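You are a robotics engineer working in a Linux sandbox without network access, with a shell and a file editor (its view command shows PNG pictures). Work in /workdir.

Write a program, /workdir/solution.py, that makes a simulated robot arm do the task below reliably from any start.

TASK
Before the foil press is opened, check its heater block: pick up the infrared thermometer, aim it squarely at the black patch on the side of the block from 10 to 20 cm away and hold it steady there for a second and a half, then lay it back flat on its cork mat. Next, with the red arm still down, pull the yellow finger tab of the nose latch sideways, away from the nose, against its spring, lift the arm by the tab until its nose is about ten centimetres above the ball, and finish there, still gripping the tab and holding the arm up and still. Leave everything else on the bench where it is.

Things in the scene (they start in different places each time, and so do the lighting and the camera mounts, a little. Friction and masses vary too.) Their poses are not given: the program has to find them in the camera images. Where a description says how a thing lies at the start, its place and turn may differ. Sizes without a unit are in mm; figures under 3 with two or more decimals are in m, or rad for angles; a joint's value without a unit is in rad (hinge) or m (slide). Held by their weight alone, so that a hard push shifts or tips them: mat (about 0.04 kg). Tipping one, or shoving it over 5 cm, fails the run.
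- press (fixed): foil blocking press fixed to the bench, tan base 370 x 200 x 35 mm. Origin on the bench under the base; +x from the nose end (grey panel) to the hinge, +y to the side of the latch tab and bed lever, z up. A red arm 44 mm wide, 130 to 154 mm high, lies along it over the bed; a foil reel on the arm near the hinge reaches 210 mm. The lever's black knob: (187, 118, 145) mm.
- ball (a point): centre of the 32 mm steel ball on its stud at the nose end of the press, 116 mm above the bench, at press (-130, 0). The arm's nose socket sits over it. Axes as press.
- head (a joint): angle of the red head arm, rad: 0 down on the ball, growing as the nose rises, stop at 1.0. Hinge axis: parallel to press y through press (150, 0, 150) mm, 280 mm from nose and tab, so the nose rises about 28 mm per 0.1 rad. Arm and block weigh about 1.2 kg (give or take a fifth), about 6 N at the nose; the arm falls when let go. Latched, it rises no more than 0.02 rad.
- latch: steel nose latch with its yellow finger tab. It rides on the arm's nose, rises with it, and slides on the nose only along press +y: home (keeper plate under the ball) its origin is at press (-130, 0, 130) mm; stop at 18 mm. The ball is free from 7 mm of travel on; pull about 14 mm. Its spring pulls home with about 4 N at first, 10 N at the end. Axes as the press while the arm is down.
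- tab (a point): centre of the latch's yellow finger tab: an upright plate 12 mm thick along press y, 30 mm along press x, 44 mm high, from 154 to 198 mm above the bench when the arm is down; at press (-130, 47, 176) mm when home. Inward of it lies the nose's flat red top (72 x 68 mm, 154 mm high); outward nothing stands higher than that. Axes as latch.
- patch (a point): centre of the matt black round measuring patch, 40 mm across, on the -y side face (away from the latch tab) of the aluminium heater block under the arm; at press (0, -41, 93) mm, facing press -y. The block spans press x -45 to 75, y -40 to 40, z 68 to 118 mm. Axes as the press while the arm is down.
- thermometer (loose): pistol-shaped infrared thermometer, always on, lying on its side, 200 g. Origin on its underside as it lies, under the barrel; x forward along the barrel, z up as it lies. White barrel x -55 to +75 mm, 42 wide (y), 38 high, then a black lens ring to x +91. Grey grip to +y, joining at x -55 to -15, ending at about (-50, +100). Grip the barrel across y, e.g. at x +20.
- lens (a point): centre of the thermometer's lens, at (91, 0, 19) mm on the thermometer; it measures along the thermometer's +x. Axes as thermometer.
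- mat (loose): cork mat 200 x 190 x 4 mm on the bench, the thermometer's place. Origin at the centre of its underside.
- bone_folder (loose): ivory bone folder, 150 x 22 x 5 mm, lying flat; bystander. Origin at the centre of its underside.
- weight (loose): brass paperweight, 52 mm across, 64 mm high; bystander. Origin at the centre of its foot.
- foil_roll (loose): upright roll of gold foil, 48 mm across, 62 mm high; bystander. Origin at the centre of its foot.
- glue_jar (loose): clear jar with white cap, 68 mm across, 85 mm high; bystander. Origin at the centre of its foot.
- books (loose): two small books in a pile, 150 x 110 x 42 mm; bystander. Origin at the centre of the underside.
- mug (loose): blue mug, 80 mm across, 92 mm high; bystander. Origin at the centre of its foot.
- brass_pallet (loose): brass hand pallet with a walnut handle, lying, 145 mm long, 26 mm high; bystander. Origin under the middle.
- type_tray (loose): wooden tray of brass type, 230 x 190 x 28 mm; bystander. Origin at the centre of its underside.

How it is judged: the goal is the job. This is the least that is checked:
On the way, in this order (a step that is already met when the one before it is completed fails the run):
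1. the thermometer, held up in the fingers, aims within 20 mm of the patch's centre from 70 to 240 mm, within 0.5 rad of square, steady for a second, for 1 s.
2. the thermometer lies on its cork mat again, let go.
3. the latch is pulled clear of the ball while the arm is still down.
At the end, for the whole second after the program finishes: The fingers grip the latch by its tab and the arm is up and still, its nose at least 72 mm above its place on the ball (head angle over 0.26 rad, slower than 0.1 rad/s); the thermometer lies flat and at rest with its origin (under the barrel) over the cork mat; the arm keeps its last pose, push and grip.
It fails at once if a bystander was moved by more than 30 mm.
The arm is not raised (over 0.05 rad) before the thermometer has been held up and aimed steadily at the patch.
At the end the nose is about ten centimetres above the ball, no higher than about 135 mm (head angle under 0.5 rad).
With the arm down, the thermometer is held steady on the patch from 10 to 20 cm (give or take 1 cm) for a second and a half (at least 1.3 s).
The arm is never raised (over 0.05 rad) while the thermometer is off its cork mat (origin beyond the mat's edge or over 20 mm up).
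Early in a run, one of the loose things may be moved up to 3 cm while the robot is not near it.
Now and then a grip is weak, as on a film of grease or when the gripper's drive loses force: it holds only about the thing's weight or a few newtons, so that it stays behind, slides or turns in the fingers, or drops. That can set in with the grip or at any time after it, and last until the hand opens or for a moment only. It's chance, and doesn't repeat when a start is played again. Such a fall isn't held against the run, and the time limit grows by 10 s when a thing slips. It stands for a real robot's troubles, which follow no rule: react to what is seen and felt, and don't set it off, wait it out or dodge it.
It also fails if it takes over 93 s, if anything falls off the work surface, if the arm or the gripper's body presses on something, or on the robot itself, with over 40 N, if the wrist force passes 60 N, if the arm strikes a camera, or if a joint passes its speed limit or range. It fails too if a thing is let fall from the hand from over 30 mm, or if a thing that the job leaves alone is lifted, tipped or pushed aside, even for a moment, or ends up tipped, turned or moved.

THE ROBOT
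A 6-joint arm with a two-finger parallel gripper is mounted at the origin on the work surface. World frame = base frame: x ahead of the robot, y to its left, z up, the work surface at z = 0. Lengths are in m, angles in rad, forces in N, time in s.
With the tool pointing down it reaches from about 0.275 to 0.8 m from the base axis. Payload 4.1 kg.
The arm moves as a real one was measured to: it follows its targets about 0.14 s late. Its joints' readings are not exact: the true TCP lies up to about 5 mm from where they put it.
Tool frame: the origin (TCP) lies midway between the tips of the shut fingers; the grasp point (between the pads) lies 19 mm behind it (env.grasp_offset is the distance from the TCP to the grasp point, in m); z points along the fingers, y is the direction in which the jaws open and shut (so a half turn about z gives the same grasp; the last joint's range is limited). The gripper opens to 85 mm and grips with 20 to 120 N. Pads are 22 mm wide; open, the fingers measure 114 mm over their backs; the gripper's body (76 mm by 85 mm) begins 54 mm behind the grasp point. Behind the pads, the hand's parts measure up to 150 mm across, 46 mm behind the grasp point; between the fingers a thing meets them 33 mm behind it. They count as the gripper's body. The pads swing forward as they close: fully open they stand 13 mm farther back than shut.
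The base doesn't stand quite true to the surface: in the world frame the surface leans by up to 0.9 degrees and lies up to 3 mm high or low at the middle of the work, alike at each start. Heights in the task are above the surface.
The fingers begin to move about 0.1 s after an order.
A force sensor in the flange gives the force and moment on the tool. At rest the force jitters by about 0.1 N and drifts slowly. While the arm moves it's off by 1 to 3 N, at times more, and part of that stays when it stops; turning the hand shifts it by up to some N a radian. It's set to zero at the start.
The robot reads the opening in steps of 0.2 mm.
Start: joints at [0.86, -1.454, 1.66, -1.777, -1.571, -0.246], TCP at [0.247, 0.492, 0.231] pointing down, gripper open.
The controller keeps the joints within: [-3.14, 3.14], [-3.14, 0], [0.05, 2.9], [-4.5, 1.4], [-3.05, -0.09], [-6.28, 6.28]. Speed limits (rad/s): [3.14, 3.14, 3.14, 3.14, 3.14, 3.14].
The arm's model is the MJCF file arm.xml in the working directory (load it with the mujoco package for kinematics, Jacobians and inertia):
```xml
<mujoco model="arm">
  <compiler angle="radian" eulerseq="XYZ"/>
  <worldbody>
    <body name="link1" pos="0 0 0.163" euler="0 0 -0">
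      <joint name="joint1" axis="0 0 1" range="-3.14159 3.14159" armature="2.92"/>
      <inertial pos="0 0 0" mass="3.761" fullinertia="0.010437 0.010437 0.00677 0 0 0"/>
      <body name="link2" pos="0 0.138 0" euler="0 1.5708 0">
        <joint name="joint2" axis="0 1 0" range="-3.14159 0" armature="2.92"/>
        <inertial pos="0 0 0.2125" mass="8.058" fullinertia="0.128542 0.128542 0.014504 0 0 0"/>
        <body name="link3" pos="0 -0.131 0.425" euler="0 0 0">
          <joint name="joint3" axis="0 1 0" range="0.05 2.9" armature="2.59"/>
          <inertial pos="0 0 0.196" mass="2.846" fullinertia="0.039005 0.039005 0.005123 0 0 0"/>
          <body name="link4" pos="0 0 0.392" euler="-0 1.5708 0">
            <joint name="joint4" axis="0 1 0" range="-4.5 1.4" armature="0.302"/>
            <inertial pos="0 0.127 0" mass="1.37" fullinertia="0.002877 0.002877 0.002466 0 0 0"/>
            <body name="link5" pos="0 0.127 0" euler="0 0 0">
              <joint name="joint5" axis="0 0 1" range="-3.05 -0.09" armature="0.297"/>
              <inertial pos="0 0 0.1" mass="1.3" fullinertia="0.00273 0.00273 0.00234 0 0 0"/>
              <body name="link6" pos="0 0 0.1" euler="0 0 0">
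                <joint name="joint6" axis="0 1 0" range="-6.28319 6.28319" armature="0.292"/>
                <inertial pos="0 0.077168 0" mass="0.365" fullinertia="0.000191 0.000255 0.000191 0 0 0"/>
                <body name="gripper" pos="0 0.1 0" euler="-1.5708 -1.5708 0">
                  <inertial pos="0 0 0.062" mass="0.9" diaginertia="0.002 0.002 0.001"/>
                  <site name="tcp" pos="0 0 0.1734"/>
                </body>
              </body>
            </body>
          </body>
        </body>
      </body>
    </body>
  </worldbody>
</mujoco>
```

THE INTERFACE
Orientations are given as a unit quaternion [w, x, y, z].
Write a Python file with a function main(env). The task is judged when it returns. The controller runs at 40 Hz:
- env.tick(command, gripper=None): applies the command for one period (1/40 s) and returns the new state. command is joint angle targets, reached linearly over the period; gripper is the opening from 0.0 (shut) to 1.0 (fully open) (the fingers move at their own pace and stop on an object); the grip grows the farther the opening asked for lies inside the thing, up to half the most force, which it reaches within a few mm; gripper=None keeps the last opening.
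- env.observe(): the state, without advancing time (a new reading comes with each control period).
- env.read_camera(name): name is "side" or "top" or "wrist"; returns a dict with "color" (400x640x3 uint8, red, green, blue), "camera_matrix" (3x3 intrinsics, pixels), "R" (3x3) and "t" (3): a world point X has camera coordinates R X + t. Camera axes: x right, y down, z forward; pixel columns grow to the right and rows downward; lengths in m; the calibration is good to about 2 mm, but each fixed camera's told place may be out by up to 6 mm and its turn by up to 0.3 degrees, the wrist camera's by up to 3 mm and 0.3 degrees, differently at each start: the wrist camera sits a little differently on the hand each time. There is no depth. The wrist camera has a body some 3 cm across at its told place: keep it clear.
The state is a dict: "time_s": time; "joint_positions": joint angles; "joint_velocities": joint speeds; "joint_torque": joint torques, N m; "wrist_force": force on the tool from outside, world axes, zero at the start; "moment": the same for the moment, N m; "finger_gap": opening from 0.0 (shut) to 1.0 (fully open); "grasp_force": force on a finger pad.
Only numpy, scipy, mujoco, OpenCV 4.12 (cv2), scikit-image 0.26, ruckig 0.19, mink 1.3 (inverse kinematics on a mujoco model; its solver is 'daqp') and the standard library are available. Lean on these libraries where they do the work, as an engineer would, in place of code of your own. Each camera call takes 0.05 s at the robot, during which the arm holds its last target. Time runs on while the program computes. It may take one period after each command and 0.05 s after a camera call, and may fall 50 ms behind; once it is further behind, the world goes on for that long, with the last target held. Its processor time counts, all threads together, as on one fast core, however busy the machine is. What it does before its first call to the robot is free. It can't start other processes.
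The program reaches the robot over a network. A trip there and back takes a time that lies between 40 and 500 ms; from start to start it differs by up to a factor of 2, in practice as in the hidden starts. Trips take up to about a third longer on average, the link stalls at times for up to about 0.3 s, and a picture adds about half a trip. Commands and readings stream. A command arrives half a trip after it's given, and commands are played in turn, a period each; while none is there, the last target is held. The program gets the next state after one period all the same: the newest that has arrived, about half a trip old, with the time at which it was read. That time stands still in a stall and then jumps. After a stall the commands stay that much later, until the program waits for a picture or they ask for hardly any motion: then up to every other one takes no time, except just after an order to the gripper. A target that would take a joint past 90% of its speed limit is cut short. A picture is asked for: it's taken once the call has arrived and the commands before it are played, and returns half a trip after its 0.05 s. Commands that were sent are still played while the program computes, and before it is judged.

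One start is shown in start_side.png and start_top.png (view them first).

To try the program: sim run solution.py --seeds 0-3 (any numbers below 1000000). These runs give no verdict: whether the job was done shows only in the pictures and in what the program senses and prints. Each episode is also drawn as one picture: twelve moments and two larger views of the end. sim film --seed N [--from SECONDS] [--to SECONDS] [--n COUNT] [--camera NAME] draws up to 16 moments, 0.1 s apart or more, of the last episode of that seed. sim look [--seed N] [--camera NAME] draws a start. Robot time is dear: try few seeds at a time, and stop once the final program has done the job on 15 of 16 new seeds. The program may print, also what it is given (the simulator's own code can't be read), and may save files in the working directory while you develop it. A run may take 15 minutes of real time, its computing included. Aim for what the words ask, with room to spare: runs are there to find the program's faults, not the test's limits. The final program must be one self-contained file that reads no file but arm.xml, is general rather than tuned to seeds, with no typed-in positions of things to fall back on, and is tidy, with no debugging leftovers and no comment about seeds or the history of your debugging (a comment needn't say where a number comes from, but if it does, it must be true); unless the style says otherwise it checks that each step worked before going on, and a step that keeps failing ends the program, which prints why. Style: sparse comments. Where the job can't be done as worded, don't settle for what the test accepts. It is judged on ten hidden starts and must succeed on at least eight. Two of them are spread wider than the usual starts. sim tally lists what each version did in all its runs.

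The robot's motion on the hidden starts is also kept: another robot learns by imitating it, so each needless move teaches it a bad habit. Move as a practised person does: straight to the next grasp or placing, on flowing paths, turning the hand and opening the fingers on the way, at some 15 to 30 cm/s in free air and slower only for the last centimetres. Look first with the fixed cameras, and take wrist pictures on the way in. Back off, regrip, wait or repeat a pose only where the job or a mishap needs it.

View /workdir/start_side.png

View /workdir/start_top.png

```bash
cd /workdir; ls -la; cat arm.xml; sim --help; nproc; python -V
```

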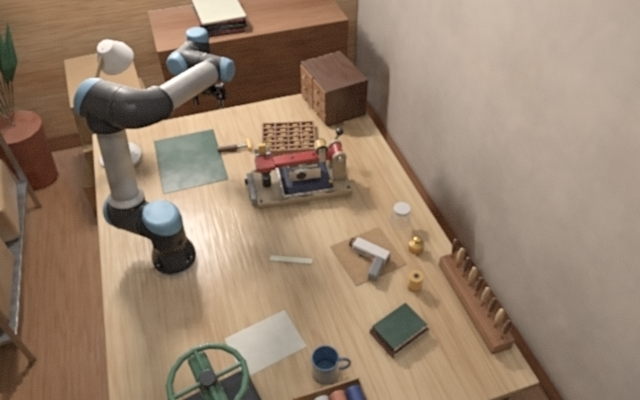

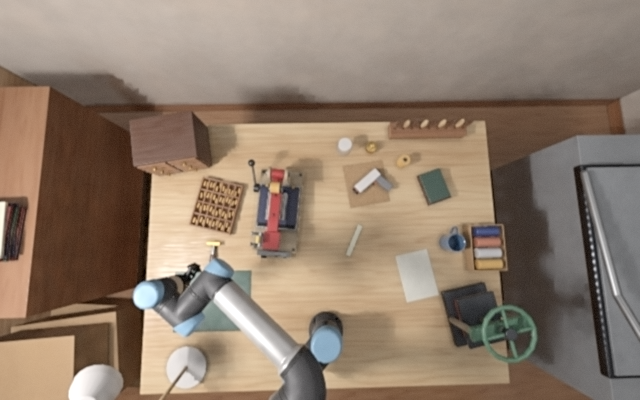

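```text
total 656
drwxr-xr-x  3 agent agent   4096 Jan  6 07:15 .
drwxr-xr-x 23 root  root    4096 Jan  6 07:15 ..
-rw-r--r--  1 agent agent   1908 Jan  1  1970 arm.xml
drwxr-xr-x  2 agent agent   4096 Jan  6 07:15 pics
-rw-r--r--  1 agent agent 328739 Jan  1  1970 start_side.png
-rw-r--r--  1 agent agent 321299 Jan  1  1970 start_top.png
<mujoco model="arm">
  <compiler angle="radian" eulerseq="XYZ"/>
  <worldbody>
    <body name="link1" pos="0 0 0.163" euler="0 0 -0">
      <joint name="joint1" axis="0 0 1" range="-3.14159 3.14159" armature="2.92"/>
      <inertial pos="0 0 0" mass="3.761" fullinertia="0.010437 0.010437 0.00677 0 0 0"/>
      <body name="link2" pos="0 0.138 0" euler="0 1.5708 0">
        <joint name="joint2" axis="0 1 0" range="-3.14159 0" armature="2.92"/>
        <inertial pos="0 0 0.2125" mass="8.058" fullinertia="0.128542 0.128542 0.014504 0 0 0"/>
        <body name="link3" pos="0 -0.131 0.425" euler="0 0 0">
          <joint name="joint3" axis="0 1 0" range="0.05 2.9" armature="2.59"/>
          <inertial pos="0 0 0.196" mass="2.846" fullinertia="0.039005 0.039005 0.005123 0 0 0"/>
          <body name="link4" pos="0 0 0.392" euler="-0 1.5708 0">
            <joint name="joint4" axis="0 1 0" range="-4.5 1.4" armature="0.302"/>
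            <inertial pos="0 0.127 0" mass="1.37" fullinertia="0.002877 0.002877 0.002466 0 0 0"/>
            <body name="link5" pos="0 0.127 0" euler="0 0 0">
              <joint name="joint5" axis="0 0 1" range="-3.05 -0.09" armature="0.297"/>
              <inertial pos="0 0 0.1" mass="1.3" fullinertia="0.00273 0.00273 0.00234 0 0 0"/>
              <body name="link6" pos="0 0 0.1" euler="0 0 0">
                <joint name="joint6" axis="0 1 0" range="-6.28319 6.28319" armature="0.292"/>
                <inertial pos="0 0.077168 0" mass="0.365" fullinertia="0.000191 0.000255 0.000191 0 0 0"/>
                <body name="gripper" pos="0 0.1 0" euler="-1.5708 -1.5708 0">
                  <inertial pos="0 0 0.062" mass="0.9" diaginertia="0.002 0.002 0.001"/>
                  <site name="tcp" pos="0 0 0.1734"/>
                </body>
              </body>
            </body>
          </body>
        </body>
      </body>
    </body>
  </worldbody>
</mujoco>usage: sim [-h] {run,look,film,tally} ...

positional arguments:
  {run,look,film,tally}

options:
  -h, --help            show this help message and exit
4
Python 3.13.15
```

```bash
cd /workdir; sim run --help; sim look --help; sim film --help; sim tally --help; ls pics; sim look --seed 1; sim look --seed 1 --camera wrist; ls pics
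```

```text
usage: sim run [-h] [--seeds SEEDS] [--film] program

positional arguments:
  program

options:
  -h, --help     show this help message and exit
  --seeds SEEDS
  --film
usage: sim look [-h] [--seed SEED] [--camera CAMERA]

options:
  -h, --help       show this help message and exit
  --seed SEED
  --camera CAMERA
usage: sim film [-h] [--seed SEED] [--from START] [--to STOP] [--n N]
                [--camera CAMERA]

options:
  -h, --help       show this help message and exit
  --seed SEED
  --from START
  --to STOP
  --n N
  --camera CAMERA
usage: sim tally [-h] [program]

positional arguments:
  program

options:
  -h, --help  show this help message and exit
picture: /workdir/pics/look_1.png
picture: /workdir/pics/look_2.png
look_1.png
look_2.png
```

View /workdir/pics/look_1.png

View /workdir/pics/look_2.png

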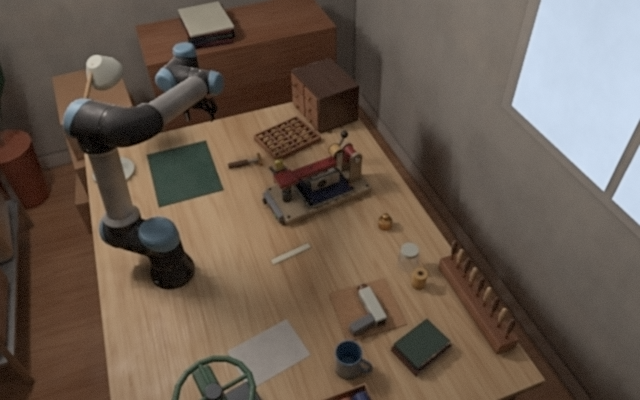

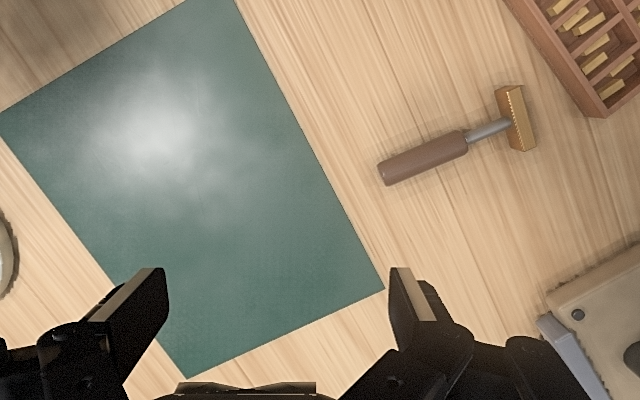

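```bash
cd /workdir; mkdir -p dev data; cat > dev/cap.py <<'E'
import pickle, time, os, numpy as np
def main(env):
    s=env.observe(); out={'s':s}
    for n in ('top','side','wrist'):
        t0=env.observe()['time_s']; out[n]=env.read_camera(n); print(n, env.observe()['time_s']-t0)
    k=len([f for f in os.listdir('/workdir/data') if f.startswith('cap')])
    pickle.dump(out,open('/workdir/data/cap_%d.pkl'%time.time_ns(),'wb'))
    print(s, env.grasp_offset, [a for a in dir(env) if a[0]!='_'])
    for n in ('top','side','wrist'):
        c=out[n]; print(n,c['camera_matrix'].round(1).tolist(), (-c['R'].T@c['t']).round(3), c['R'].round(3).tolist(), list(c))
E
time sim run dev/cap.py --seeds 0-3; ls data pics
```

```text
seed 0: ran (1.87 s)
  peaks (forces smoothed over 0.04 s; joint_speed as a share of its limit): {'wrist_N': 0.02, 'joint_speed': 0.0}
  printed:
    top 0.1333
    side 0.2417
    wrist 0.16669999999999996
    {'time_s': 0.0, 'joint_positions': array([ 0.859896, -1.4535  ,  1.660008, -1.777296, -1.5708  , -0.24612 ]), 'joint_velocities': array([ 0.00059779, -0.0003597 , -0.00171324,  0.00025351, -0.00155771,
            0.0002617 ]), 'joint_torque': array([-2.69763898e-01, -2.79275987e+01, -2.26551614e+01, -2.51344793e+00,
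           -1.86071753e-02,  2.70634606e-03]), 'wrist_force': array([0., 0., 0.]), 'moment': array([-3.11766288e-05, -4.38665128e-04,  2.65353098e-04]), 'grasp_force': 0.0, 'finger_gap': 0.9991803278688525} 0.0187 ['IKError', 'grasp_offset', 'observe', 'read_camera', 'tick']
    top [[307.3, 0.0, 323.4], [0.0, 307.3, 196.8], [0.0, 0.0, 1.0]] [ 0.385 -0.006  1.408] [[-0.007, -1.0, -0.004], [-0.989, 0.008, -0.144], [0.144, 0.003, -0.99]] ['color', 'camera_matrix', 'R', 't']
    side [[539.8, 0.0, 323.9], [0.0, 539.8, 199.8], [0.0, 0.0, 1.0]] [ 0.124 -1.282  1.483] [[0.943, -0.333, -0.004], [-0.238, -0.666, -0.707], [0.233, 0.667, -0.708]] ['color', 'camera_matrix', 'R', 't']
    wrist [[373.3, 0.0, 320.7], [0.0, 373.3, 201.4], [0.0, 0.0, 1.0]] [0.292 0.55  0.375] [[0.893, -0.45, 0.001], [-0.432, -0.857, 0.281], [-0.126, -0.252, -0.96]] ['color', 'camera_matrix', 'R', 't']
seed 1: ran (1.88 s)
  peaks (forces smoothed over 0.04 s; joint_speed as a share of its limit): {'wrist_N': 0.02, 'joint_speed': 0.0}
  printed:
    top 0.1417
    side 0.18330000000000002
    wrist 0.20829999999999999
    {'time_s': 0.0, 'joint_positions': array([ 0.859896, -1.4535  ,  1.659996, -1.777308, -1.5708  , -0.246096]), 'joint_velocities': array([-0.00014785,  0.00016592, -0.00155421,  0.0006574 ,  0.00051717,
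            0.00120253]), 'joint_torque': array([-2.68304777e-01, -2.79364220e+01, -2.26518312e+01, -2.51244868e+00,
           -1.11718203e-02,  6.28079302e-03]), 'wrist_force': array([0., 0., 0.]), 'moment': array([0.00508438, 0.00338939, 0.00191585]), 'grasp_force': 0.0, 'finger_gap': 0.9991803278688525} 0.0187 ['IKError', 'grasp_offset', 'observe', 'read_camera', 'tick']
    top [[307.3, 0.0, 323.4], [0.0, 307.3, 196.8], [0.0, 0.0, 1.0]] [0.368 0.004 1.429] [[-0.02, -1.0, -0.01], [-0.988, 0.021, -0.152], [0.152, 0.007, -0.988]] ['color', 'camera_matrix', 'R', 't']
    side [[539.8, 0.0, 323.9], [0.0, 539.8, 199.8], [0.0, 0.0, 1.0]] [ 0.124 -1.268  1.497] [[0.933, -0.358, -0.029], [-0.274, -0.659, -0.7], [0.232, 0.662, -0.713]] ['color', 'camera_matrix', 'R', 't']
    wrist [[373.3, 0.0, 320.7], [0.0, 373.3, 201.4], [0.0, 0.0, 1.0]] [0.292 0.55  0.375] [[0.893, -0.45, 0.001], [-0.432, -0.857, 0.281], [-0.126, -0.252, -0.96]] ['color', 'camera_matrix', 'R', 't']
seed 2: ran (1.89 s)
  peaks (forces smoothed over 0.04 s; joint_speed as a share of its limit): {'wrist_N': 0.02, 'joint_speed': 0.0}
  printed:
    top 0.225
    side 0.1667
    wrist 0.16660000000000003
    {'time_s': 0.0, 'joint_positions': array([ 0.859908, -1.4535  ,  1.660008, -1.777296, -1.570812, -0.246084]), 'joint_velocities': array([-2.82312209e-04, -5.07285929e-04,  5.22313418e-05,  1.09131370e-03,
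           -5.29291154e-06, -5.31147731e-04]), 'joint_torque': array([-2.69739726e-01, -2.79423531e+01, -2.26554243e+01, -2.51358206e+00,
           -1.79966329e-02, -4.83193526e-03]), 'wrist_force': array([0., 0., 0.]), 'moment': array([-7.80509750e-05,  7.38649081e-04,  5.57010436e-04]), 'grasp_force': 0.0, 'finger_gap': 0.9991803278688525} 0.0187 ['IKError', 'grasp_offset', 'observe', 'read_camera', 'tick']
    top [[307.3, 0.0, 323.4], [0.0, 307.3, 196.8], [0.0, 0.0, 1.0]] [0.379 0.021 1.435] [[0.015, -1.0, 0.018], [-0.989, -0.017, -0.148], [0.149, -0.016, -0.989]] ['color', 'camera_matrix', 'R', 't']
    side [[539.8, 0.0, 323.9], [0.0, 539.8, 199.8], [0.0, 0.0, 1.0]] [ 0.12  -1.264  1.519] [[0.938, -0.347, 0.001], [-0.249, -0.676, -0.694], [0.241, 0.651, -0.72]] ['color', 'camera_matrix', 'R', 't']
    wrist [[373.3, 0.0, 320.7], [0.0, 373.3, 201.4], [0.0, 0.0, 1.0]] [0.292 0.55  0.375] [[0.893, -0.45, 0.001], [-0.432, -0.857, 0.281], [-0.126, -0.252, -0.96]] ['color', 'camera_matrix', 'R', 't']
seed 3: ran (1.8 s)
  peaks (forces smoothed over 0.04 s; joint_speed as a share of its limit): {'wrist_N': 0.02, 'joint_speed': 0.0}
  printed:
    top 0.1333
    side 0.15
    wrist 0.1834
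    {'time_s': 0.0, 'joint_positions': array([ 0.859908, -1.4535  ,  1.659996, -1.777296, -1.570788, -0.246096]), 'joint_velocities': array([-0.00045988,  0.00051459, -0.00051545,  0.00130595, -0.00087165,
           -0.00027794]), 'joint_torque': array([-2.75371338e-01, -2.79523180e+01, -2.26569402e+01, -2.50603324e+00,
           -1.48214796e-02, -9.50017533e-04]), 'wrist_force': array([0., 0., 0.]), 'moment': array([-0.00400265,  0.00062692,  0.00305132]), 'grasp_force': 0.0, 'finger_gap': 0.9991803278688525} 0.0187 ['IKError', 'grasp_offset', 'observe', 'read_camera', 'tick']
    top [[307.3, 0.0, 323.4], [0.0, 307.3, 196.8], [0.0, 0.0, 1.0]] [0.392 0.004 1.435] [[0.023, -1.0, -0.011], [-0.992, -0.022, -0.122], [0.122, 0.014, -0.992]] ['color', 'camera_matrix', 'R', 't']
    side [[539.8, 0.0, 323.9], [0.0, 539.8, 199.8], [0.0, 0.0, 1.0]] [ 0.103 -1.258  1.484] [[0.939, -0.345, 0.0], [-0.246, -0.669, -0.701], [0.242, 0.658, -0.713]] ['color', 'camera_matrix', 'R', 't']
    wrist [[373.3, 0.0, 320.7], [0.0, 373.3, 201.4], [0.0, 0.0, 1.0]] [0.292 0.55  0.375] [[0.893, -0.45, 0.001], [-0.432, -0.857, 0.281], [-0.126, -0.252, -0.96]] ['color', 'camera_matrix', 'R', 't']
4 run
data:
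cap_1799219760959310509.pkl
cap_1799219761697326145.pkl
cap_1799219761766463770.pkl
cap_1799219762138658728.pkl

pics:
look_1.png
look_2.png

real	0m6.231s
user	0m0.038s
sys	0m0.008s
```

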